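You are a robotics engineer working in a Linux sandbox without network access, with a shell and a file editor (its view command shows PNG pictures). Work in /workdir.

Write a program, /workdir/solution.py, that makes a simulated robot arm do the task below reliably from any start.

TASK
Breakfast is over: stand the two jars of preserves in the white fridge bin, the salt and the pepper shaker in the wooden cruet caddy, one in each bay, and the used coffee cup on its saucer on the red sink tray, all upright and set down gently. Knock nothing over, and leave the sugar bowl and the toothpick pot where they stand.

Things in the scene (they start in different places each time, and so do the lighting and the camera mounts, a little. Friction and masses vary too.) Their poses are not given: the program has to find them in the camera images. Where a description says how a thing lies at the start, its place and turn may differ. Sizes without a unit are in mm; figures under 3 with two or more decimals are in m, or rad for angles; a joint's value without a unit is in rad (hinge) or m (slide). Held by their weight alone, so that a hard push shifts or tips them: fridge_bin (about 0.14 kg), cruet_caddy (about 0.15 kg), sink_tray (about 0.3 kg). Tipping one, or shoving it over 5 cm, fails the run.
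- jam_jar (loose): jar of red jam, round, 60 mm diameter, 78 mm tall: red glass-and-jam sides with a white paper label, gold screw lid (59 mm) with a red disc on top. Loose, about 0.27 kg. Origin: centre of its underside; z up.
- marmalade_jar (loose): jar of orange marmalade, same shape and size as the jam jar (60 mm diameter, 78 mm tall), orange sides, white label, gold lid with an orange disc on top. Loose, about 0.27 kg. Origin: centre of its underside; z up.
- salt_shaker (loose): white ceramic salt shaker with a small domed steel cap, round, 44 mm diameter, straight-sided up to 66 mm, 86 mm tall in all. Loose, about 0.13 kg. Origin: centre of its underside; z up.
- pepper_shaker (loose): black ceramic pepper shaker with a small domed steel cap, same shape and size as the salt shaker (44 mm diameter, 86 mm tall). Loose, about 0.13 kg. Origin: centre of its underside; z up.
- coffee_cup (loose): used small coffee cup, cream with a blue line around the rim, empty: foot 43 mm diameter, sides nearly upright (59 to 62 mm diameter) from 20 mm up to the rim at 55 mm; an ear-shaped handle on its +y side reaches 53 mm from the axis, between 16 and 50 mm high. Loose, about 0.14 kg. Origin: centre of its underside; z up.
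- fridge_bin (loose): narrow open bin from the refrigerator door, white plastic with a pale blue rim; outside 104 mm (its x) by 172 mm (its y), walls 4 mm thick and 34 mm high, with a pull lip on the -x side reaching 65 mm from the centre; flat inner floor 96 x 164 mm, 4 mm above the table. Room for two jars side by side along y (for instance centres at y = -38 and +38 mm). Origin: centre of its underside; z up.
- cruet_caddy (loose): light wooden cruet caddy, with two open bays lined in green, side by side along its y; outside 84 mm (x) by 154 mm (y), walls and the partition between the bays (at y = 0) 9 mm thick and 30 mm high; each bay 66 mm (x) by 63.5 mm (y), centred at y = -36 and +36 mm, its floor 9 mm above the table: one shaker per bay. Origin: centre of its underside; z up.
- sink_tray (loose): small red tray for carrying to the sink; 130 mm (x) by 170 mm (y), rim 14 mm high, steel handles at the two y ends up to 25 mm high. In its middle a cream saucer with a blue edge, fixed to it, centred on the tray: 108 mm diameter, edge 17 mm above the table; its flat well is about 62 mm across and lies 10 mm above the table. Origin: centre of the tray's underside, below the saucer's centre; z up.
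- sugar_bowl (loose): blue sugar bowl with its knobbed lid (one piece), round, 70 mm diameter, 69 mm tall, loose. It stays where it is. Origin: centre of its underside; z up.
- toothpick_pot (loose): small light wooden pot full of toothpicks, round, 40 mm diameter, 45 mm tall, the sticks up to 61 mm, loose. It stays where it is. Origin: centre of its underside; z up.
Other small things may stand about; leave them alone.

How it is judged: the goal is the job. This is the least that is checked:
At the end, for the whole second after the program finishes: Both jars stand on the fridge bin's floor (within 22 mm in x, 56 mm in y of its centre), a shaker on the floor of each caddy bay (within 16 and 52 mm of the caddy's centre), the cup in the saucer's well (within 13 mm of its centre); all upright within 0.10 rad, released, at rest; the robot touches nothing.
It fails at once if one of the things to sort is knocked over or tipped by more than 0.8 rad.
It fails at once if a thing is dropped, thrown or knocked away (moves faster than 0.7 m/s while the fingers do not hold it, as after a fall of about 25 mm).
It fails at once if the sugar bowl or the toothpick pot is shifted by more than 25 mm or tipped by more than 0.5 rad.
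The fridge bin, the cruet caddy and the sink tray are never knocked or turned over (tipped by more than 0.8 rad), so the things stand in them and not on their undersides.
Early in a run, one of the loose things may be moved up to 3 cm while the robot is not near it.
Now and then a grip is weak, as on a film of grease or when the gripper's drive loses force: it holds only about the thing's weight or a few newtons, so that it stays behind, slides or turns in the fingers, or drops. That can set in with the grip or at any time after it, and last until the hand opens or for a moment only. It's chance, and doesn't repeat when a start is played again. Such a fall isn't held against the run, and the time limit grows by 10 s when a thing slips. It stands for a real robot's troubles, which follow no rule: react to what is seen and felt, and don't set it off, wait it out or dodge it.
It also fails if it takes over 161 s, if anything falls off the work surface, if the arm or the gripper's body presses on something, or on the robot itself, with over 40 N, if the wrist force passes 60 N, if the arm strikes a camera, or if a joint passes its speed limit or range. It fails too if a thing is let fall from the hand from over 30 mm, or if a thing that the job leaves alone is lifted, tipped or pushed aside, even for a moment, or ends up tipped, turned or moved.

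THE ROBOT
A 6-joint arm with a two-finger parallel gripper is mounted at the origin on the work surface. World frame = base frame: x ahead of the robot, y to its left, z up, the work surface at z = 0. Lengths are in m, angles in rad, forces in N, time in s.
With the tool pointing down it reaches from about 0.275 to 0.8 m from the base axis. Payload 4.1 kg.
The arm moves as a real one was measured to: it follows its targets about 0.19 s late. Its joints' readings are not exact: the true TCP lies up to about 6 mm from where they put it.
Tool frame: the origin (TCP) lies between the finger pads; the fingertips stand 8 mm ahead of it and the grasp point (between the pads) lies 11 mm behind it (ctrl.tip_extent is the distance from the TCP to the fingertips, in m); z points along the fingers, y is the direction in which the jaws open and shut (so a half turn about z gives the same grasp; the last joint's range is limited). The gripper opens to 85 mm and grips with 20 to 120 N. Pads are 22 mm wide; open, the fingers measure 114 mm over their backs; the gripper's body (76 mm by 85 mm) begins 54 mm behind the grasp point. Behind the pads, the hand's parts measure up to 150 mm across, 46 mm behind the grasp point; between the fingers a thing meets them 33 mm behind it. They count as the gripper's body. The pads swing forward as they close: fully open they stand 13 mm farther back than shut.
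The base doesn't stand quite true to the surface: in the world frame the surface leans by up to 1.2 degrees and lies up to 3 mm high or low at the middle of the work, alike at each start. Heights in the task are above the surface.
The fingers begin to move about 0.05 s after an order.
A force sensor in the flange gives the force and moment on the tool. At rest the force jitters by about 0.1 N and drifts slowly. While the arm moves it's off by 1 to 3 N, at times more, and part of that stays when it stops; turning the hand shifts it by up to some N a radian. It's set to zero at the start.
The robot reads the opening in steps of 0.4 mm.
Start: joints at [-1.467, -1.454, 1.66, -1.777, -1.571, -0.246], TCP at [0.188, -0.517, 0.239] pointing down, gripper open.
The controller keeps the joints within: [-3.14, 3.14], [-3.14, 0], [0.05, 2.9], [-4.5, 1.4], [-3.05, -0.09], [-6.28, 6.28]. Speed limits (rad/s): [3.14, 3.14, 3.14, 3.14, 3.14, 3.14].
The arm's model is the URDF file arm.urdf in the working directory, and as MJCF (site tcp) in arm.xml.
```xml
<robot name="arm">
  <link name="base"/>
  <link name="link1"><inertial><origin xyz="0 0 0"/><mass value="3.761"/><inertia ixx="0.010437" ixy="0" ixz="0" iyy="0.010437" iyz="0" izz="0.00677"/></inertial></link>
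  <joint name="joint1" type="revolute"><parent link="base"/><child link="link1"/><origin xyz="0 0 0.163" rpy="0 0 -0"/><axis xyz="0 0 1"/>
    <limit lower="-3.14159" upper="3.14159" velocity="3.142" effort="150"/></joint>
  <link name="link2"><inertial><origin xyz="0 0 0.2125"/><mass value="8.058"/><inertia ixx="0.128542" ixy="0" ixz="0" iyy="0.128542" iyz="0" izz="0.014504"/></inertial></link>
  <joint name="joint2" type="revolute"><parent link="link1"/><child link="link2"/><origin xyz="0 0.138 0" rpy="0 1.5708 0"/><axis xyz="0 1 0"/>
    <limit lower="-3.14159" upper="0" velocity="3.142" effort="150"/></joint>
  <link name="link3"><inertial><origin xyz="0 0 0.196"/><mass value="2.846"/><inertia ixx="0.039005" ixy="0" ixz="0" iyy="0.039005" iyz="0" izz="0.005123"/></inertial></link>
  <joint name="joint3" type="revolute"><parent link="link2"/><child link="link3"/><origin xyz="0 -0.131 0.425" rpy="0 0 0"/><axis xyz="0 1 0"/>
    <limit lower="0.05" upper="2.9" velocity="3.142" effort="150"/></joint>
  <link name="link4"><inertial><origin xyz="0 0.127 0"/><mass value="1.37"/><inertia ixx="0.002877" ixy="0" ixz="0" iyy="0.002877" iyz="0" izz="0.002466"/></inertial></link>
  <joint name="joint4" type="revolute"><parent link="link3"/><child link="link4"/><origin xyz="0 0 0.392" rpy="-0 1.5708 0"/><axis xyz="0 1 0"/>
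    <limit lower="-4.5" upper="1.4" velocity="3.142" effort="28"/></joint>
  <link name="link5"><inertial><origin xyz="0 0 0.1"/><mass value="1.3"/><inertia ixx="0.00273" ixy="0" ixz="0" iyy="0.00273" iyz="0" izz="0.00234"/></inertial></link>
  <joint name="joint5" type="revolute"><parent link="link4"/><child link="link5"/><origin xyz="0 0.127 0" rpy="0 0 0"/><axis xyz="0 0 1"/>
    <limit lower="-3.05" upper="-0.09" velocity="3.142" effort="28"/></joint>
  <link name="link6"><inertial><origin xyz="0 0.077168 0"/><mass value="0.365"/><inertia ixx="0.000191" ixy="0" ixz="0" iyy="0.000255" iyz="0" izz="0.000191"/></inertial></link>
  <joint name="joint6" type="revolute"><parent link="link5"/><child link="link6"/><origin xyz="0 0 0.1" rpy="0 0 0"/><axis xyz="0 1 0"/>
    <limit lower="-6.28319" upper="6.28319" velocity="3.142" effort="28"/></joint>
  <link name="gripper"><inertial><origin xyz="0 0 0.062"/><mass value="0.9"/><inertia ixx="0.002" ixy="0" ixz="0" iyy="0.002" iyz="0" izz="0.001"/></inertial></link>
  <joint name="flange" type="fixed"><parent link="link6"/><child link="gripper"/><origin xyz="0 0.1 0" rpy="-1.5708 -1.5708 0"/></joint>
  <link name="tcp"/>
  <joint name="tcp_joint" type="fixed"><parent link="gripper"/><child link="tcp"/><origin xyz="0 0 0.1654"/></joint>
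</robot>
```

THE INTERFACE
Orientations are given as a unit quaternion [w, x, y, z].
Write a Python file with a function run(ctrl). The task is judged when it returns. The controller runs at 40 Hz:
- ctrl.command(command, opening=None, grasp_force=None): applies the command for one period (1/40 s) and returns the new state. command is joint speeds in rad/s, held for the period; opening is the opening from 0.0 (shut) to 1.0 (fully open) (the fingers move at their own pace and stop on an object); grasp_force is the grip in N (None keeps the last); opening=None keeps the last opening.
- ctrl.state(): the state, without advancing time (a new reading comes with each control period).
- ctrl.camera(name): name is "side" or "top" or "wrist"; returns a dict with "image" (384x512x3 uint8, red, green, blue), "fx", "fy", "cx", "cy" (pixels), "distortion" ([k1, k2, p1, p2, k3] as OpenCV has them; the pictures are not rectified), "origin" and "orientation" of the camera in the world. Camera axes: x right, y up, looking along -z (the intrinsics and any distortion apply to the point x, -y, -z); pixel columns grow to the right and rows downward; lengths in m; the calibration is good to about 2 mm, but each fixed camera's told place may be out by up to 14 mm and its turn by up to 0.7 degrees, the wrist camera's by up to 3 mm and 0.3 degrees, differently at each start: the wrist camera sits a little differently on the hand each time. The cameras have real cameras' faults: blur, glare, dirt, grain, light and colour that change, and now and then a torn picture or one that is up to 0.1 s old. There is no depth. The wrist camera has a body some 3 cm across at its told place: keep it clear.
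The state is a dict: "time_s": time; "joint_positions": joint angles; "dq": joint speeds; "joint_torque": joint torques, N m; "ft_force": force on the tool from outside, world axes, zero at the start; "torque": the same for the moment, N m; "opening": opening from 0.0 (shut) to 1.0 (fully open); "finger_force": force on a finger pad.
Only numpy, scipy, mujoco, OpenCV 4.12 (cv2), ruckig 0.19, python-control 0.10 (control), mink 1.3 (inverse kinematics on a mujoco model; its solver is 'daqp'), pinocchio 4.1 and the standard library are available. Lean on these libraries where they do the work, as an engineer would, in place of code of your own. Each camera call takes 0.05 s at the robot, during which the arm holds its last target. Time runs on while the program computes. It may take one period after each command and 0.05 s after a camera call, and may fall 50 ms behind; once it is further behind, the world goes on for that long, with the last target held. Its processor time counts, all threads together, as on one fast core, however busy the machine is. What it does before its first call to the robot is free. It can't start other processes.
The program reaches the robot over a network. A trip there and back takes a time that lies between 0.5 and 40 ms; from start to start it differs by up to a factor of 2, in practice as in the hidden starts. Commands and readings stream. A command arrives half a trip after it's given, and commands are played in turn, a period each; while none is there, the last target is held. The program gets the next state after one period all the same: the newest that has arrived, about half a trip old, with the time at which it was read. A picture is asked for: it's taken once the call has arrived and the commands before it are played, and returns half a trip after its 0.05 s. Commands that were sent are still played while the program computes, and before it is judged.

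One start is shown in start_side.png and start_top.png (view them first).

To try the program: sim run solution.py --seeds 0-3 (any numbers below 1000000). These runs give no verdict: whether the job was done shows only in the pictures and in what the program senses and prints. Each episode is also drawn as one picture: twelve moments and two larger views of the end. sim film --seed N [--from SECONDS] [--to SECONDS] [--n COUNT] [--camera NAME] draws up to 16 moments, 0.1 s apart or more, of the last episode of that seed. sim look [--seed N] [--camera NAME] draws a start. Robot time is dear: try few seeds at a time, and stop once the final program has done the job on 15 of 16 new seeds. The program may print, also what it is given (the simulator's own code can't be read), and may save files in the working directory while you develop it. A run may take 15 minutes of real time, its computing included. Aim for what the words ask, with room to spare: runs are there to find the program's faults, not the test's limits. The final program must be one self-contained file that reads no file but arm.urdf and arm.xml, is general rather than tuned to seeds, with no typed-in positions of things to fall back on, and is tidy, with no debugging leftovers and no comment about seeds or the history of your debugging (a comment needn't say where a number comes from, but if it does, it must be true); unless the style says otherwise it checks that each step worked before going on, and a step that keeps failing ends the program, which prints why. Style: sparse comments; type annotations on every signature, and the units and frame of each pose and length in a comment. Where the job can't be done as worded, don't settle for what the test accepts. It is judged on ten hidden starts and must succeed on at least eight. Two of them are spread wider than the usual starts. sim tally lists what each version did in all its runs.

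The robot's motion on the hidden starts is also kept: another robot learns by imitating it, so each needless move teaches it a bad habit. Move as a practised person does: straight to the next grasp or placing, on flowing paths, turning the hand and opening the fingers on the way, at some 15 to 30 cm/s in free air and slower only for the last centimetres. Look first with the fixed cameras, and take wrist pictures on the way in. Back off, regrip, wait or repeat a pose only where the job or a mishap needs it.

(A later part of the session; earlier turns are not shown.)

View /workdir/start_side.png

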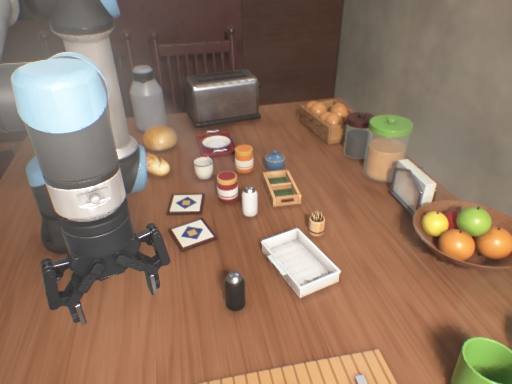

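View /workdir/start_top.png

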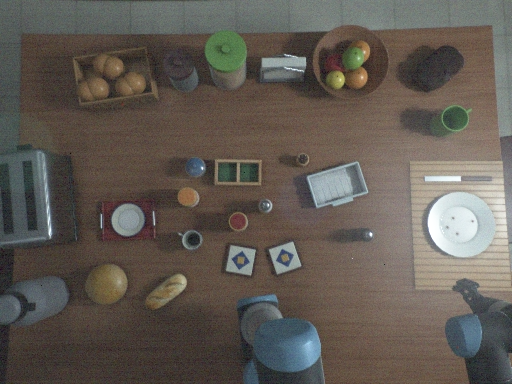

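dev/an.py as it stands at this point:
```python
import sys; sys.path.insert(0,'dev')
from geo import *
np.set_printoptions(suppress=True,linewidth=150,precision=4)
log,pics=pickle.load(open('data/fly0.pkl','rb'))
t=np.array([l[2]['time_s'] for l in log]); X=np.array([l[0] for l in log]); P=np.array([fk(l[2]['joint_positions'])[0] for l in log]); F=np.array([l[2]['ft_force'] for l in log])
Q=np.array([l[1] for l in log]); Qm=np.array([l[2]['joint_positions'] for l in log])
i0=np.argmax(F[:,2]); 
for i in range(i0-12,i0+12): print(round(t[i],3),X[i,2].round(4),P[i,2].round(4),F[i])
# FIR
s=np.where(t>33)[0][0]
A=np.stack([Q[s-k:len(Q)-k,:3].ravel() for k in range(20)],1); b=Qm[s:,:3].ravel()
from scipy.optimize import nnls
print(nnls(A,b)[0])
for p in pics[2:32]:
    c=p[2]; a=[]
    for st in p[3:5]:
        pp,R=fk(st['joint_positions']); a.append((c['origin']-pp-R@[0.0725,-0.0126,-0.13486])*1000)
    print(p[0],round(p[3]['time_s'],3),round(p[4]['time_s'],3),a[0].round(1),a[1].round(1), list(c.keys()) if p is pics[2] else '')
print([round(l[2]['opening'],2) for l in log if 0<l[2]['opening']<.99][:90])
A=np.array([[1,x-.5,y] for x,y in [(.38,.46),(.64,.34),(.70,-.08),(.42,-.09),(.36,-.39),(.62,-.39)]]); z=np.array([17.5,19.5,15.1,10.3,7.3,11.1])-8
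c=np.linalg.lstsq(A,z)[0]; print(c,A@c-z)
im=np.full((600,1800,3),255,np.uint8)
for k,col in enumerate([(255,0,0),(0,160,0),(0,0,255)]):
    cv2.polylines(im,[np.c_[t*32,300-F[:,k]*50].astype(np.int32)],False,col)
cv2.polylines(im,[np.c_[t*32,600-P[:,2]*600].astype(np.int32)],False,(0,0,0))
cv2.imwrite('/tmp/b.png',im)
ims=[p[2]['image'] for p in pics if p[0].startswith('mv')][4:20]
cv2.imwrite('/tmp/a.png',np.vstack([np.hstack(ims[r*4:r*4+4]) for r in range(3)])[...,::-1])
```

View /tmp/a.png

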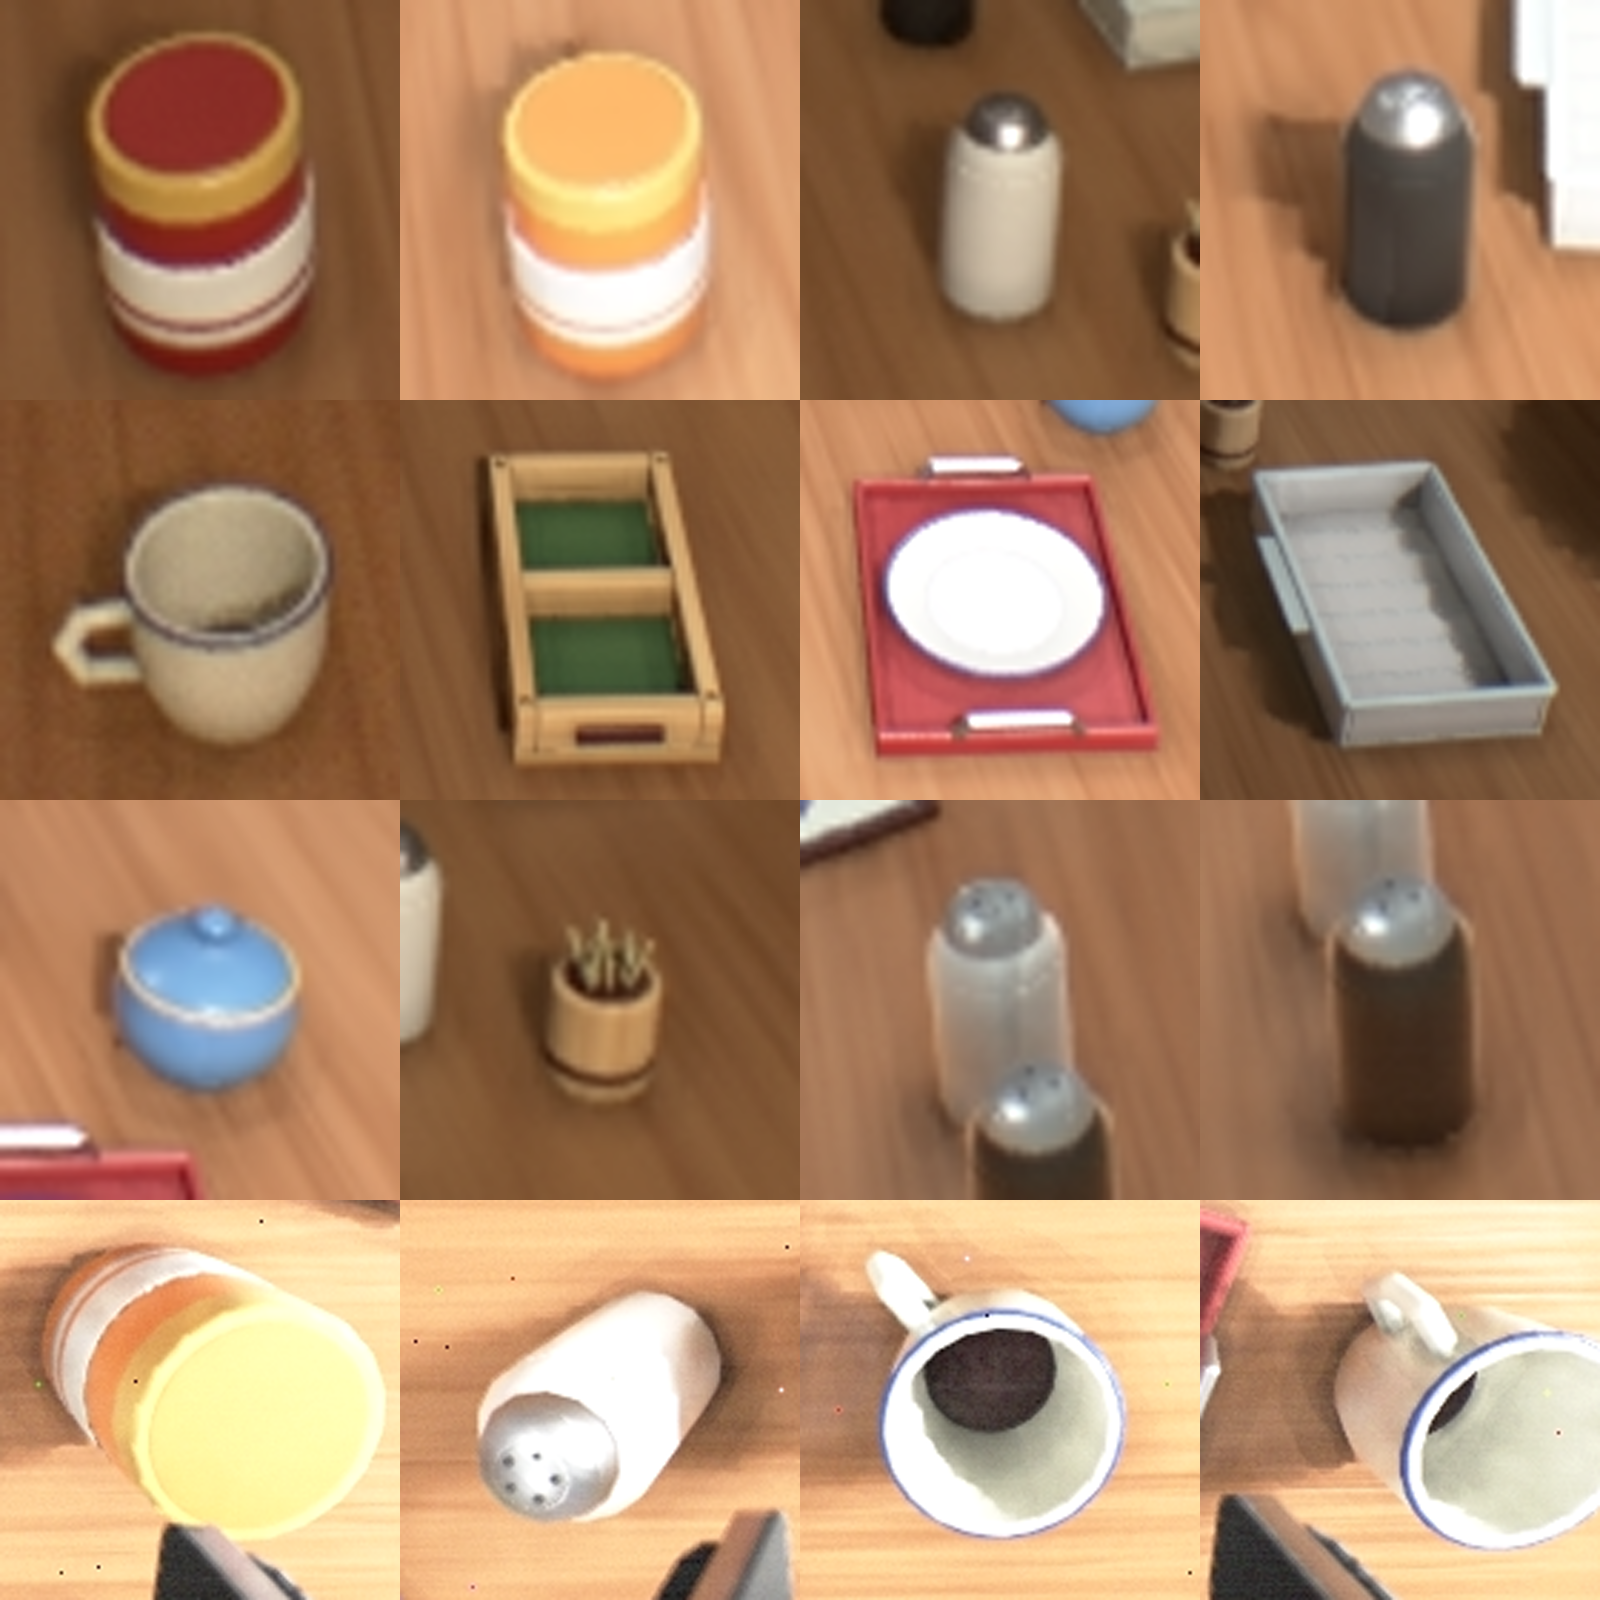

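```bash
cd /workdir; cat > dev/p1_head.py <<'E'
"""Clear the breakfast table: jars into the bin, shakers into the caddy, the cup onto its saucer.

Units are m, rad, s and N. Unless a comment says otherwise, poses are in the table frame: the world
frame, tilted and raised so that the work surface is z = 0.
"""
import itertools
import time
from collections.abc import Callable, Generator, Iterable
from dataclasses import dataclass, field, replace
from typing import Any, NamedTuple

import cv2
import mujoco
import numpy as np
import ruckig
from scipy.spatial.transform import Rotation

Array = np.ndarray
Colour = tuple[int, int, int]

cv2.setNumThreads(1)

# Table frame in the world frame (m), from touching the surface at six places.
TABLE_ORIGIN = np.array([0.0, 0.0, -0.0016])
TABLE_AXES = Rotation.from_rotvec([0.0116, -0.0142, 0.0]).as_matrix()
WORK_AREA = np.array([[0.24, -0.56], [0.80, 0.56]])  # corners (x, y) of the area searched, m


class Failure(Exception):
    """A step that keeps failing."""


def turn(yaw: float) -> Array:
    """Plane rotation by yaw (rad)."""
    return np.array([[np.cos(yaw), -np.sin(yaw)], [np.sin(yaw), np.cos(yaw)]])


def wrap(angle: float | Array) -> float | Array:
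    return (angle + np.pi) % (2 * np.pi) - np.pi


# ---------------------------------------------------------------- models of the things

class Part(NamedTuple):
    """A convex solid of one colour, painted over the parts listed before it."""
    colour: Colour
    points: Array  # (n, 3), m, in the thing's frame
    sunk: bool = False  # seen only through the part before it


def lathe(colour: Colour, *rings: tuple[float, float], sunk: bool = False) -> Part:
    """rings: (radius, z), mm, in the thing's frame."""
    a = np.linspace(0, 2 * np.pi, 28, endpoint=False)
    points = [np.c_[r * np.cos(a), r * np.sin(a), np.full_like(a, z)] for r, z in rings]
    return Part(colour, np.vstack(points) / 1000, sunk)


def block(colour: Colour, *spans: tuple[float, float], sunk: bool = False) -> Part:
    """spans: (low, high) along x, y and z, mm, in the thing's frame."""
    return Part(colour, np.array(list(itertools.product(*spans))) / 1000, sunk)


WOOD, WHITE, CREAM, GOLD = (160, 108, 72), (222, 222, 220), (212, 208, 190), (212, 165, 66)
STEEL, NAVY, BEECH = (150, 150, 152), (95, 100, 160), (208, 168, 112)


def jar_parts(filling: Colour, disc: Colour) -> list[Part]:
    return [lathe(filling, (28, 0), (30, 4), (30, 14)), lathe(WHITE, (30, 14), (30, 44)),
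            lathe(filling, (30, 44), (30, 60), (28, 64)), lathe(GOLD, (29.5, 64), (29.5, 78)),
            lathe(disc, (25.5, 78))]


def shaker_parts(glaze: Colour) -> list[Part]:
    return [lathe(glaze, (21, 0), (22, 3), (22, 66), (18, 74)),
            lathe(STEEL, (16.5, 74), (15, 80), (9, 85), (1, 86))]


CUP_HANDLE = [block(CREAM, (-4, 4), (28, 46), (16, 22)), block(CREAM, (-4, 4), (46, 53), (22, 44)),
              block(CREAM, (-4, 4), (28, 46), (44, 50))]
CUP_BODY = [lathe(CREAM, (21.5, 0), (29.5, 20), (31, 53)), lathe(NAVY, (31.3, 53), (31.3, 55)),
            lathe(CREAM, (29.5, 55)), lathe((180, 176, 158), (27.5, 55)),
            lathe((58, 44, 40), (21, 7), sunk=True)]
BIN_PARTS = [block((200, 200, 200), (-52, 52), (-86, 86), (0, 34)),
             block((205, 218, 224), (-65, -52), (-30, 30), (30, 34)),
             block((205, 218, 224), (-52, 52), (-86, 86), (34, 34)),
             block((190, 190, 190), (-48, 48), (-82, 82), (34, 34)),
             block((208, 208, 208), (-48, 48), (-82, 82), (4, 4), sunk=True)]
CADDY_PARTS = [block((190, 148, 96), (-42, 42), (-77, 77), (0, 30)), block(BEECH, (-42, 42), (-77, 77), (30, 30)),
               *(part for bay in ((-68, -4.5), (4.5, 68)) for part in (
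                   block((165, 125, 78), (-33, 33), bay, (30, 30)),
                   block((66, 112, 70), (-33, 33), bay, (9, 9), sunk=True)))]
TRAY_PARTS = [block((150, 48, 54), (-65, 65), (-85, 85), (0, 14)),
              block(WHITE, (-26, 26), (-87, -82), (20, 25)), block(WHITE, (-26, 26), (82, 87), (20, 25)),
              lathe(NAVY, (54.5, 17)), lathe((222, 220, 208), (52.5, 17))]
BOWL_PARTS = [lathe((78, 118, 165), (22, 0), (32, 12), (35, 26), (33, 44)), lathe((190, 175, 130), (33, 45)),
              lathe((88, 132, 180), (30.5, 46), (20, 55), (7, 58)), lathe((88, 132, 180), (6, 58), (7, 65), (3, 69))]
POT_PARTS = [lathe((195, 150, 98), (20, 0), (20, 45)), lathe(BEECH, (20, 45)), lathe((92, 62, 46), (17, 45))]


@dataclass(eq=False)
class Thing:
    name: str
    parts: list[Part]
    half: tuple[float, ...]  # footprint, m: (radius,) or half sides (x, y) in its own frame
    height: float  # m
    handle: list[Part] = field(default_factory=list)
    pose: Array = field(default_factory=lambda: np.zeros(3))  # x, y (m), yaw (rad) of its origin
    base: float = 0.0  # height of its underside, m
    seen_close: bool = False

    @property
    def xy(self) -> Array:
        return self.pose[:2]

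    @property
    def is_round(self) -> bool:
        return len(self.half) == 1

    def distance(self, points: Array) -> Array:
        """Level distance (m) from points (..., 2) to the footprint, negative inside."""
        local = (points - self.xy) @ turn(self.pose[2])
        if not self.is_round:
            over = np.abs(local) - self.half
            return np.linalg.norm(np.maximum(over, 0), axis=-1) + np.minimum(over.max(axis=-1), 0)
        gap = np.linalg.norm(local, axis=-1) - self.half[0]
        if self.handle:
            gap = np.minimum(gap, np.linalg.norm(local - [0, 0.042], axis=-1) - 0.011)
        return gap


def make_things() -> dict[str, Thing]:
    things = [Thing("sink_tray", TRAY_PARTS, (0.065, 0.087), 0.025),
              Thing("cruet_caddy", CADDY_PARTS, (0.042, 0.077), 0.030),
              Thing("fridge_bin", BIN_PARTS, (0.052, 0.086), 0.034),
              Thing("jam_jar", jar_parts((140, 36, 38), (160, 52, 54)), (0.030,), 0.078),
              Thing("marmalade_jar", jar_parts((215, 122, 48), (226, 146, 70)), (0.030,), 0.078),
              Thing("coffee_cup", CUP_BODY, (0.031,), 0.055, CUP_HANDLE),
              Thing("salt_shaker", shaker_parts(WHITE), (0.022,), 0.086),
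              Thing("pepper_shaker", shaker_parts((52, 48, 46)), (0.022,), 0.086),
              Thing("sugar_bowl", BOWL_PARTS, (0.035,), 0.069),
              Thing("toothpick_pot", POT_PARTS, (0.020,), 0.061)]
    return {thing.name: thing for thing in things}


E
cat > dev/p2_vision.py <<'E'
# ---------------------------------------------------------------- vision
# A picture is projected onto a level plane through a thing, and its colour edges are correlated
# with those of the thing's model as it would look from the same camera.

OPPONENT = np.array([[0.2, 0.2, 0.2], [1.0, -1.0, 0.0], [0.4, 0.4, -0.8]], np.float32)
LOG_LEVEL = np.log(np.arange(256, dtype=np.float32) + 25)
COARSE, FINE = 0.003, 0.00125  # cell sizes, m


class Grid(NamedTuple):
    """Cells on a level plane; rows run along y and columns along x."""
    centre: Array  # x, y, z of the middle cell, m
    cell: float  # m
    reach: Array  # cells on each side of the middle one, along x and y

    def points(self) -> Array:
        """(rows, columns, 2): x, y of each cell, m."""
        xs, ys = (c + self.cell * np.arange(-n, n + 1) for c, n in zip(self.centre, self.reach))
        return np.dstack(np.meshgrid(xs, ys))

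    def blank(self, value: Colour | int, scale: int = 1) -> Array:
        columns, rows = (2 * self.reach + 1) * scale
        return np.tile(np.uint8(value), (rows, columns, 1))


class Match(NamedTuple):
    pose: Array  # x, y (m), yaw (rad)
    score: float  # correlation, at most 1
    visible: float  # share of the model's edges that were in view


def edges(image: Array, floor: float | None = None) -> Array:
    """Colour gradients (rows, columns, 6), levelled so that faint and strong edges count alike."""
    channels = cv2.GaussianBlur(cv2.transform(cv2.LUT(image, LOG_LEVEL), OPPONENT), (0, 0), 0.9)
    gradient = cv2.merge([cv2.Sobel(channels, -1, 1, 0), cv2.Sobel(channels, -1, 0, 1)])
    power = energy(gradient)
    if floor is None:
        floor = 5 * float(np.median(power[::3, ::3])) + 0.002
    return gradient / np.sqrt(cv2.blur(power, (5, 5)) + floor)[..., None]


def energy(gradient: Array) -> Array:
    return np.einsum("ijk,ijk->ij", gradient, gradient)


def correlate(image: Array, template: Array) -> Array:
    if image.ndim == 3 and image.shape[2] == 6:
        return correlate(image[..., :3], template[..., :3]) + correlate(image[..., 3:], template[..., 3:])
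    return cv2.matchTemplate(image, template, cv2.TM_CCORR)


def vertex(left: float, middle: float, right: float) -> float:
    """Top of the parabola through three equally spaced values, in steps from the middle one."""
    return float(np.clip((right - left) / (2 * max(2 * middle - left - right, 1e-6)), -1, 1))


class View:
    """One picture and the pose of its camera."""

    def __init__(self, shot: dict[str, Any], hidden: Array | None = None) -> None:
        """hidden: outline (pixels) of a part of the picture to ignore."""
        self.image = shot["image"]
        self.shot = shot
        self.origin = TABLE_AXES.T @ (shot["origin"] - TABLE_ORIGIN)  # m
        world_axes = Rotation.from_quat(shot["orientation"], scalar_first=True).as_matrix()
        self.axes = TABLE_AXES.T @ world_axes * [1, -1, -1]  # OpenCV's camera axes
        self.usable = np.zeros(self.image.shape[:2], np.uint8)
        self.usable[3:-3, 3:-3] = 1
        if hidden is not None:
            cv2.fillPoly(self.usable, [hidden.astype(np.int32)], 0)

    def outlines(self, thing: Thing, grid: Grid) -> list[Array]:
        """The outline of each part as the camera casts it on the grid, in cells from the corner."""
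        result = []
        shift, rotation = thing.xy - self.origin[:2], turn(thing.pose[2]).T
        for part in thing.handle + thing.parts:
            stretch = (self.origin[2] - grid.centre[2]) / (self.origin[2] - thing.base - part.points[:, 2:])
            cast = self.origin[:2] + (part.points[:, :2] @ rotation + shift) * stretch
            result.append(cv2.convexHull(((cast - grid.centre[:2]) / grid.cell + grid.reach).astype(np.float32)))
        return result

    def template(self, thing: Thing, cell: float) -> tuple[Grid, Array, Array]:
        """The model's edges and the area that it covers, on a grid centred on it."""
        grid = Grid(np.r_[thing.xy, thing.base + 0.7 * thing.height], cell, np.zeros(2, int))
        outlines = self.outlines(thing, grid)
        grid = grid._replace(reach=np.abs(np.vstack(outlines)).max(axis=(0, 1)).astype(int) + 5)
        canvas, cover = grid.blank(WOOD, 2), grid.blank(0)[..., 0]
        for i, part in enumerate(thing.handle + thing.parts):
            outline = outlines[i]
            if part.sunk:
                area, outline = cv2.intersectConvexConvex(outline, outlines[i - 1])
                if area <= 0:
                    continue
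            cv2.fillConvexPoly(canvas, np.int32(32 * (outline + grid.reach) + 8), part.colour, shift=4)
            cv2.fillConvexPoly(cover, np.int32(16 * (outline + grid.reach)), 1, shift=4)
        canvas = cv2.resize(canvas, None, fx=0.5, fy=0.5, interpolation=cv2.INTER_AREA)
        return grid, edges(canvas, 0.06), np.float32(cv2.dilate(cover, np.ones((5, 5), np.uint8)))

    def sample(self, grid: Grid, in_front: Iterable[Thing] = ()) -> tuple[Array, Array]:
        """The picture's edges on the grid, and which cells are in view."""
        corner = np.r_[grid.centre[:2] - grid.cell * grid.reach, grid.centre[2]]
        to_ray = self.axes.T @ np.c_[[grid.cell, 0, 0], [0, grid.cell, 0], corner - self.origin]
        shot = self.shot
        lens = np.array([[shot["fx"], 0, shot["cx"]], [0, shot["fy"], shot["cy"]], [0, 0, 1]])
        u, v = cv2.initUndistortRectifyMap(lens, shot["distortion"], np.linalg.inv(to_ray), np.eye(3),
                                           tuple(map(int, 2 * grid.reach + 1)), cv2.CV_32FC1)
        usable = cv2.remap(self.usable, u, v, cv2.INTER_NEAREST)
        usable[(grid.points() - self.origin[:2]) @ self.axes[:2, 2] < self.depth_limit(grid)] = 0
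        for thing in in_front:
            for outline in self.outlines(thing, grid):
                cv2.fillConvexPoly(usable, np.int32(outline + 0.5), 0)
        usable = np.float32(cv2.erode(usable, np.ones((5, 5), np.uint8)))
        flat = cv2.remap(self.image, u, v, cv2.INTER_LINEAR, borderMode=cv2.BORDER_REFLECT)
        return edges(flat) * usable[..., None], usable

    def depth_limit(self, grid: Grid) -> float:
        return (self.origin[2] - grid.centre[2]) * (self.axes[2, 2] + 0.4)

    def scores(self, thing: Thing, cell: float, span: float | Array,
               others: Iterable[Thing] = ()) -> tuple[Grid, Array, Array]:
        """Score and visible share for each place within span (m) of the thing's pose."""
        grid, model, cover = self.template(thing, cell)
        steps = np.ceil(np.broadcast_to(span, 2) / cell).astype(int)
        seen, usable = self.sample(grid._replace(reach=grid.reach + steps),
                                   [other for other in others if self.may_hide(other, thing)])
        weight = energy(model)
        total = weight.sum()
        visible = correlate(usable, weight) / total
        clutter = correlate(energy(seen), cover) / total
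        score = correlate(seen, model) / total / np.sqrt(np.maximum(visible, 0.35) * (clutter + 0.3 * visible + 0.02))
        return grid._replace(reach=steps), score, visible

    def may_hide(self, other: Thing, thing: Thing) -> bool:
        if other is thing or not other.is_round:
            return False
        if other.base > thing.base + 0.015 or not thing.is_round:
            return True
        return np.linalg.norm(other.xy - self.origin[:2]) < np.linalg.norm(thing.xy - self.origin[:2])

    def match(self, thing: Thing, pose: Array, cell: float, span: float, others: Iterable[Thing] = ()) -> Match:
        """Best place within span (m) of pose, at that yaw."""
        grid, score, visible = self.scores(replace(thing, pose=pose), cell, span, [o for o in others if o is not thing])
        row, column = np.add(np.unravel_index(np.argmax(score[1:-1, 1:-1]), np.subtract(score.shape, 2)), 1)
        peak = [column + vertex(*score[row, column - 1:column + 2]), row + vertex(*score[row - 1:row + 2, column])]
        return Match(pose + np.r_[(peak - grid.reach) * cell, 0], float(score[row, column]), float(visible[row, column]))


E
cat > dev/t1.py <<'E'
import pickle,sys
exec(open('dev/p1_head.py').read()+open('dev/p2_vision.py').read())
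def paint(v,th):
    g=Grid(np.r_[th.xy,th.base+.7*th.height],.001 if th.is_round else .002,np.array([60,60]))
    import cv2
    real=cv2.remap; keep=[]
    global edges
    e=edges
    def spy(im,f=None): keep.append(im); return e(im,f)
    edges=spy; v.sample(g); edges=e
    im=cv2.resize(keep[0],None,fx=3,fy=3,interpolation=cv2.INTER_CUBIC)
    for o in v.outlines(th,g): cv2.polylines(im,[np.int32((o*3+1)*16)],True,(0,255,0),1,cv2.LINE_AA,4)
    return im
if __name__=='__main__':
  log,pics=pickle.load(open('data/fly0.pkl','rb'))
  T=make_things(); ims=[]
  G=dict(sink_tray=(.493,.224,-.25),cruet_caddy=(.69,.134,.15),fridge_bin=(.586,-.21,-.27),jam_jar=(.347,-.24,0),marmalade_jar=(.358,.234,0),coffee_cup=(.478,.066,-.9),salt_shaker=(.359,.34,0),pepper_shaker=(.458,-.287,0),sugar_bowl=(.585,.017,0),toothpick_pot=(.68,-.23,0))
  hid=np.array([(0,384),(0,345),(45,295),(125,280),(160,240),(198,240),(198,315),(230,338),(362,335),(362,240),(402,240),(445,285),(512,298),(512,384)])
  for n,th in T.items():
    th.pose=np.array(G[n]); print(n); k=0
    for p in pics:
        if p[0].startswith('open'): break
        v=View(p[2],hid if p[1]=='wrist' else None)
        if p[1]=='wrist' and np.linalg.norm(v.origin[:2]-th.xy)>.25: continue
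        t=time.process_time(); m=v.match(th,th.pose,COARSE,.05); t1=time.process_time()
        for _ in range(2): m2=v.match(th,(m2 if _ else m).pose,FINE if p[1]=='wrist' else COARSE,.006)
        if m2.visible>.6:
            print('  ',p[0],p[1],(m.pose[:2]*1000).round(1),round(m.score,2),(m2.pose[:2]*1000).round(1),round(m2.score,2),round(m2.visible,2),round(t1-t,3),round(time.process_time()-t1,3))
            if p[1]=='wrist' and m2.visible>.9 and k<2 and not p[0].startswith('mv'): ims.append(paint(v,replace(th,pose=m2.pose))); k+=1
  ims+=[ims[0]*0]*20
  cv2.imwrite('/tmp/a.png',np.vstack([np.hstack(ims[r*5:r*5+5]) for r in range(4)])[...,::-1])
E
python dev/t1.py
```

View /tmp/a.png

```text
sink_tray
   start top [492.9 224.6] 0.6 [492.8 224.6] 0.6 1.0 0.031 0.023
   start side [477.2 210.9] 0.58 [476.9 210.7] 0.59 1.0 0.019 0.027
   mv_cup wrist [482.2 223.1] 0.72 [481.9 223. ] 0.61 0.67 0.016 0.063
   mv_cup wrist [481.9 223.7] 0.74 [481.7 223.7] 0.62 0.62 0.015 0.067
   cup wrist [481.8 223.9] 0.76 [481.5 223.8] 0.64 0.71 0.018 0.07
   mv_tray wrist [481.8 224. ] 0.76 [481.6 223.9] 0.64 0.72 0.017 0.071
   mv_tray wrist [482.1 224.1] 0.74 [481.8 223.9] 0.61 0.87 0.017 0.07
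   mv_tray wrist [482.6 223.7] 0.72 [482.3 223.8] 0.6 0.9 0.017 0.07
   mv_tray wrist [483.1 223.7] 0.73 [482.8 224. ] 0.61 0.93 0.017 0.07
   tray wrist [483.4 223.9] 0.72 [483.1 224.2] 0.61 0.94 0.017 0.07
   mv_marm wrist [483.3 223.9] 0.72 [483.  224.3] 0.6 0.95 0.017 0.07
   mv_marm wrist [483.3 224.2] 0.72 [483.1 224.5] 0.59 1.0 0.018 0.07
   mv_marm wrist [483.1 224.7] 0.69 [483.  225.1] 0.58 0.94 0.018 0.07
   mv_marm wrist [482.  225.8] 0.66 [482.4 225.7] 0.56 0.66 0.018 0.069
   hi wrist [483.4 227. ] 0.62 [483.4 227. ] 0.5 0.68 0.016 0.064
cruet_caddy
   start top [691.7 134.8] 0.58 [691.6 134.8] 0.59 1.0 0.013 0.017
   start side [670.4 115.1] 0.38 [670.8 115.1] 0.39 1.0 0.015 0.022
   mv_sugar wrist [679.9 137.3] 0.52 [680.  137.2] 0.48 0.72 0.014 0.05
   sugar wrist [680.8 136.9] 0.54 [680.5 137.3] 0.51 0.8 0.014 0.049
   mv_caddy wrist [680.7 136.8] 0.53 [680.5 137.3] 0.5 0.83 0.014 0.049
   mv_caddy wrist [680.5 136.3] 0.55 [680.6 137. ] 0.52 1.0 0.014 0.045
   mv_caddy wrist [680.8 136.4] 0.55 [680.9 137. ] 0.53 1.0 0.013 0.044
   mv_caddy wrist [680.9 136.5] 0.56 [680.8 136.9] 0.56 0.99 0.013 0.043
   caddy wrist [680.3 136.8] 0.5 [681.3 136.9] 0.49 0.94 0.013 0.046
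   mv_cup wrist [680.3 136.7] 0.51 [681.2 136.8] 0.49 0.94 0.013 0.043
   mv_cup wrist [680.6 136.7] 0.53 [681.  136.8] 0.51 0.96 0.013 0.046
   mv_cup wrist [681.3 137. ] 0.51 [681.5 137.2] 0.53 1.0 0.013 0.042
   mv_cup wrist [681.4 137.1] 0.54 [681.3 137.5] 0.54 0.94 0.012 0.045
fridge_bin
   start top [ 589.1 -210.1] 0.53 [ 589.1 -210.1] 0.54 1.0 0.015 0.021
   start side [ 574.8 -220.9] 0.65 [ 575.1 -220.8] 0.67 1.0 0.016 0.022
   mv_bin wrist [ 581.7 -210.3] 0.56 [ 580.1 -211.7] 0.31 0.71 0.015 0.063
   mv_bin wrist [ 584.  -210.3] 0.54 [ 584.6 -212.9] 0.3 0.98 0.015 0.061
   mv_bin wrist [ 585.1 -209.9] 0.56 [ 584.9 -212.8] 0.35 1.0 0.015 0.061
   bin wrist [ 584.7 -209.2] 0.57 [ 584.9 -208.2] 0.41 0.96 0.015 0.063
   mv_pot wrist [ 584.4 -210.1] 0.57 [ 584.7 -208.1] 0.41 0.94 0.014 0.062
   mv_pot wrist [ 583.5 -210. ] 0.59 [ 584. -208.] 0.42 0.86 0.016 0.065
   mv_pot wrist [ 582.7 -210.4] 0.56 [ 582.7 -213. ] 0.41 0.67 0.016 0.065
   mv_sugar wrist [ 583.8 -211. ] 0.68 [ 584.3 -211.1] 0.52 0.81 0.016 0.065
   mv_sugar wrist [ 583.6 -212.4] 0.57 [ 585.1 -209.6] 0.42 0.67 0.016 0.068
jam_jar
   start top [ 351.  -238.2] 0.5 [ 351.1 -238.3] 0.53 1.0 0.009 0.011
   start side [ 342.7 -246.7] 0.62 [ 342.7 -246.8] 0.63 1.0 0.011 0.015
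   mv_jam wrist [ 346.4 -238. ] 0.58 [ 345.6 -238.8] 0.52 0.81 0.01 0.023
   mv_jam wrist [ 345.1 -239.4] 0.53 [ 345.5 -239.3] 0.5 0.99 0.009 0.023
   mv_jam wrist [ 345. -240.] 0.48 [ 345.8 -239.6] 0.5 1.0 0.01 0.024
   jam wrist [ 344.6 -240.2] 0.49 [ 345.7 -239.7] 0.49 1.0 0.01 0.024
   mv_pepper wrist [ 344.8 -240.2] 0.52 [ 345.7 -239.7] 0.52 1.0 0.009 0.024
   mv_pepper wrist [ 344.7 -240.9] 0.52 [ 345.2 -240.2] 0.47 1.0 0.01 0.026
   mv_pepper wrist [ 344.1 -241.1] 0.61 [ 344.6 -240.9] 0.54 1.0 0.01 0.025
   mv_pepper wrist [ 342.8 -241.9] 0.64 [ 343.8 -241.5] 0.57 0.8 0.01 0.026
marmalade_jar
   start top [361.4 241.1] 0.6 [361.5 241.3] 0.61 1.0 0.007 0.009
   start side [348.5 228.5] 0.55 [348.2 228.6] 0.53 1.0 0.01 0.014
   mv_marm wrist [356.7 247.1] 0.48 [358.3 249.3] 0.43 0.61 0.008 0.019
   mv_marm wrist [357.8 249.1] 0.33 [359.  249.8] 0.35 1.0 0.007 0.018
   mv_marm wrist [358.4 249.6] 0.18 [359.1 250.2] 0.29 1.0 0.008 0.018
   marm wrist [380.9 272. ] 0.12 [379.8 270.4] 0.07 1.0 0.007 0.017
   mv_salt wrist [315.2 283. ] 0.12 [315.5 287.5] 0.1 0.72 0.007 0.018
   mv_salt wrist [342.7 242. ] 0.14 [346.1 243.7] 0.16 1.0 0.008 0.018
   mv_salt wrist [358.2 248.8] 0.3 [359.3 250.2] 0.31 0.87 0.008 0.019
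   salt wrist [357.7 248. ] 0.32 [359.6 250.3] 0.31 0.86 0.008 0.019
   hi wrist [359.7 248.3] 0.24 [360.1 250.4] 0.3 1.0 0.007 0.018
coffee_cup
   start top [479.4  64.6] 0.72 [479.3  64.7] 0.73 1.0 0.007 0.011
   start side [464.3  50.7] 0.58 [464.3  51.3] 0.59 1.0 0.009 0.012
   mv_cup wrist [467.7  61.3] 0.57 [470.9  62.8] 0.54 0.68 0.007 0.019
   mv_cup wrist [469.7  62.4] 0.68 [470.9  63.3] 0.61 1.0 0.007 0.019
   mv_cup wrist [469.4  62.9] 0.71 [470.7  63.6] 0.64 1.0 0.007 0.018
   cup wrist [469.9  63.4] 0.73 [470.6  63.9] 0.69 1.0 0.007 0.018
   mv_tray wrist [470.   63.5] 0.72 [470.7  64. ] 0.68 1.0 0.007 0.018
   mv_tray wrist [470.   63.1] 0.72 [470.9  64. ] 0.66 1.0 0.008 0.018
   mv_tray wrist [469.5  62.3] 0.68 [471.3  64.2] 0.62 0.88 0.008 0.019
   mv_tray wrist [470.9  63.2] 0.57 [472.   64.6] 0.56 0.85 0.007 0.019
   tray wrist [471.7  63.1] 0.52 [472.6  64.6] 0.54 0.81 0.007 0.02
   mv_marm wrist [471.8  63. ] 0.5 [472.6  64.6] 0.53 0.8 0.007 0.02
   mv_marm wrist [471.9  63. ] 0.5 [472.6  64.9] 0.52 0.75 0.008 0.02
   mv_marm wrist [472.9  62.7] 0.48 [472.5  65.4] 0.49 0.69 0.007 0.02
salt_shaker
   start top [362.8 348.3] 0.71 [362.9 348.4] 0.71 1.0 0.005 0.007
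   start side [348.4 343.6] 0.46 [348.5 343. ] 0.47 1.0 0.009 0.013
   mv_marm wrist [348.1 346.1] 0.65 [348.1 346.2] 0.6 0.82 0.006 0.016
   marm wrist [349.  345.8] 0.66 [348.7 346.4] 0.64 1.0 0.006 0.016
   mv_salt wrist [348.9 345.9] 0.65 [348.7 346.4] 0.63 1.0 0.006 0.015
   mv_salt wrist [348.7 345.9] 0.66 [348.5 346.2] 0.64 0.79 0.005 0.014
   mv_salt wrist [349.6 345.5] 0.68 [349.3 345.7] 0.65 0.99 0.005 0.012
   salt wrist [350.2 345.5] 0.64 [349.6 345.5] 0.65 1.0 0.005 0.012
   hi wrist [350.1 346. ] 0.68 [349.7 346. ] 0.69 1.0 0.005 0.012
pepper_shaker
   start top [ 463.3 -289.8] 0.62 [ 463.1 -289.5] 0.61 1.0 0.005 0.007
   start side [ 450.2 -296.9] 0.66 [ 450.1 -296.3] 0.66 1.0 0.008 0.01
   mv_jam wrist [ 458.4 -283.7] 0.68 [ 458.2 -283.3] 0.56 0.66 0.007 0.02
   mv_jam wrist [ 459.  -283.8] 0.64 [ 458.4 -283.8] 0.48 0.88 0.007 0.018
   mv_jam wrist [ 457.1 -284.6] 0.57 [ 458.  -284.5] 0.48 1.0 0.007 0.016
   mv_jam wrist [ 457.9 -285.2] 0.56 [ 458.2 -285.1] 0.44 1.0 0.005 0.016
   mv_jam wrist [ 459.1 -286. ] 0.52 [ 458.6 -285.6] 0.38 1.0 0.007 0.014
   mv_jam wrist [ 460.3 -287.3] 0.51 [ 459.  -285.9] 0.34 1.0 0.005 0.012
   jam wrist [ 461.2 -287.8] 0.51 [ 459.1 -285.9] 0.35 1.0 0.005 0.012
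   mv_pepper wrist [ 461.  -287.7] 0.54 [ 459.4 -286.1] 0.35 1.0 0.005 0.012
   mv_pepper wrist [ 460.5 -287.6] 0.52 [ 459.8 -286.4] 0.33 1.0 0.005 0.011
   mv_pepper wrist [ 458.8 -288. ] 0.53 [ 457.5 -286.6] 0.3 1.0 0.005 0.011
   mv_pepper wrist [ 456.7 -288.7] 0.53 [ 456.7 -288.3] 0.32 1.0 0.005 0.011
   mv_pepper wrist [ 456.3 -289.8] 0.54 [ 456.6 -288.8] 0.38 1.0 0.005 0.012
   pepper wrist [ 456.4 -289.9] 0.53 [ 456.6 -289.2] 0.39 1.0 0.005 0.014
   mv_bin wrist [ 456.4 -290. ] 0.54 [ 456.7 -289.1] 0.4 1.0 0.005 0.012
   mv_bin wrist [ 456.3 -290.4] 0.56 [ 456.8 -289. ] 0.42 1.0 0.005 0.014
   mv_bin wrist [ 456.5 -291. ] 0.58 [ 456.5 -289.3] 0.46 1.0 0.006 0.016
sugar_bowl
   start top [589.2  17.4] 0.7 [589.3  17.4] 0.69 1.0 0.006 0.008
   start side [573.4   1.9] 0.66 [573.2   2. ] 0.67 1.0 0.009 0.012
   mv_sugar wrist [578.8  16.9] 0.71 [579.9  16.9] 0.62 0.66 0.007 0.019
   mv_sugar wrist [579.8  18.7] 0.67 [580.9  18.4] 0.65 0.83 0.007 0.016
   mv_sugar wrist [581.2  18.5] 0.63 [581.5  18.7] 0.59 0.96 0.007 0.016
   sugar wrist [582.   18.6] 0.63 [581.9  19. ] 0.58 1.0 0.006 0.015
   mv_caddy wrist [581.9  18.7] 0.63 [581.8  19. ] 0.58 1.0 0.006 0.016
   mv_caddy wrist [582.3  18.9] 0.62 [582.1  19. ] 0.57 1.0 0.007 0.016
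   mv_caddy wrist [582.6  18.2] 0.57 [582.7  18.8] 0.53 0.84 0.007 0.017
   mv_cup wrist [636.  -14.6] 0.22 [633.5 -16. ] 0.22 0.67 0.007 0.019
   mv_cup wrist [579.7  15.9] 0.43 [583.2  19.4] 0.44 0.72 0.007 0.022
   mv_cup wrist [581.8  19.5] 0.54 [582.5  19.5] 0.51 0.87 0.007 0.017
   mv_cup wrist [582.5  19.9] 0.59 [582.4  19.8] 0.54 1.0 0.007 0.021
   mv_cup wrist [582.2  20. ] 0.62 [582.2  20.2] 0.55 1.0 0.006 0.016
   cup wrist [584.5  20. ] 0.62 [582.5  20.4] 0.56 0.86 0.006 0.016
   mv_tray wrist [584.7  20.1] 0.61 [582.6  20.5] 0.54 0.86 0.006 0.016
   mv_tray wrist [584.3  20.9] 0.58 [582.8  20.7] 0.55 0.89 0.007 0.018
   mv_tray wrist [584.6  20.6] 0.54 [582.9  21. ] 0.47 0.99 0.007 0.021
toothpick_pot
   start top [ 689.5 -233. ] 0.45 [ 689.7 -233. ] 0.44 1.0 0.005 0.007
   start side [ 672.3 -244.2] 0.39 [ 672.5 -244.3] 0.41 1.0 0.008 0.01
   mv_bin wrist [ 686.5 -232.2] 0.53 [ 685.2 -231.3] 0.51 0.66 0.005 0.011
   bin wrist [ 684.2 -232.9] 0.5 [ 683.7 -231.6] 0.52 1.0 0.005 0.011
   mv_pot wrist [ 683.8 -232.8] 0.49 [ 683.5 -231.6] 0.52 1.0 0.005 0.012
   mv_pot wrist [ 682.9 -232.5] 0.48 [ 682.9 -231.8] 0.51 1.0 0.005 0.011
   mv_pot wrist [ 680.9 -233. ] 0.44 [ 682.4 -232.1] 0.44 1.0 0.005 0.011
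   pot wrist [ 680.6 -233.3] 0.42 [ 682.3 -232.2] 0.44 1.0 0.005 0.012
   mv_sugar wrist [ 680.4 -233.4] 0.4 [ 682.2 -232.2] 0.41 1.0 0.005 0.012
   mv_sugar wrist [ 680.4 -233.3] 0.43 [ 682.4 -232.3] 0.42 1.0 0.005 0.013
   mv_sugar wrist [ 680.9 -233.8] 0.4 [ 682.8 -232.3] 0.4 1.0 0.006 0.014
   mv_sugar wrist [ 679.9 -234.6] 0.31 [ 683.6 -232.5] 0.31 1.0 0.005 0.013
   mv_sugar wrist [ 645.5 -181.1] 0.32 [ 641.2 -171.4] 0.21 0.76 0.006 0.015
```

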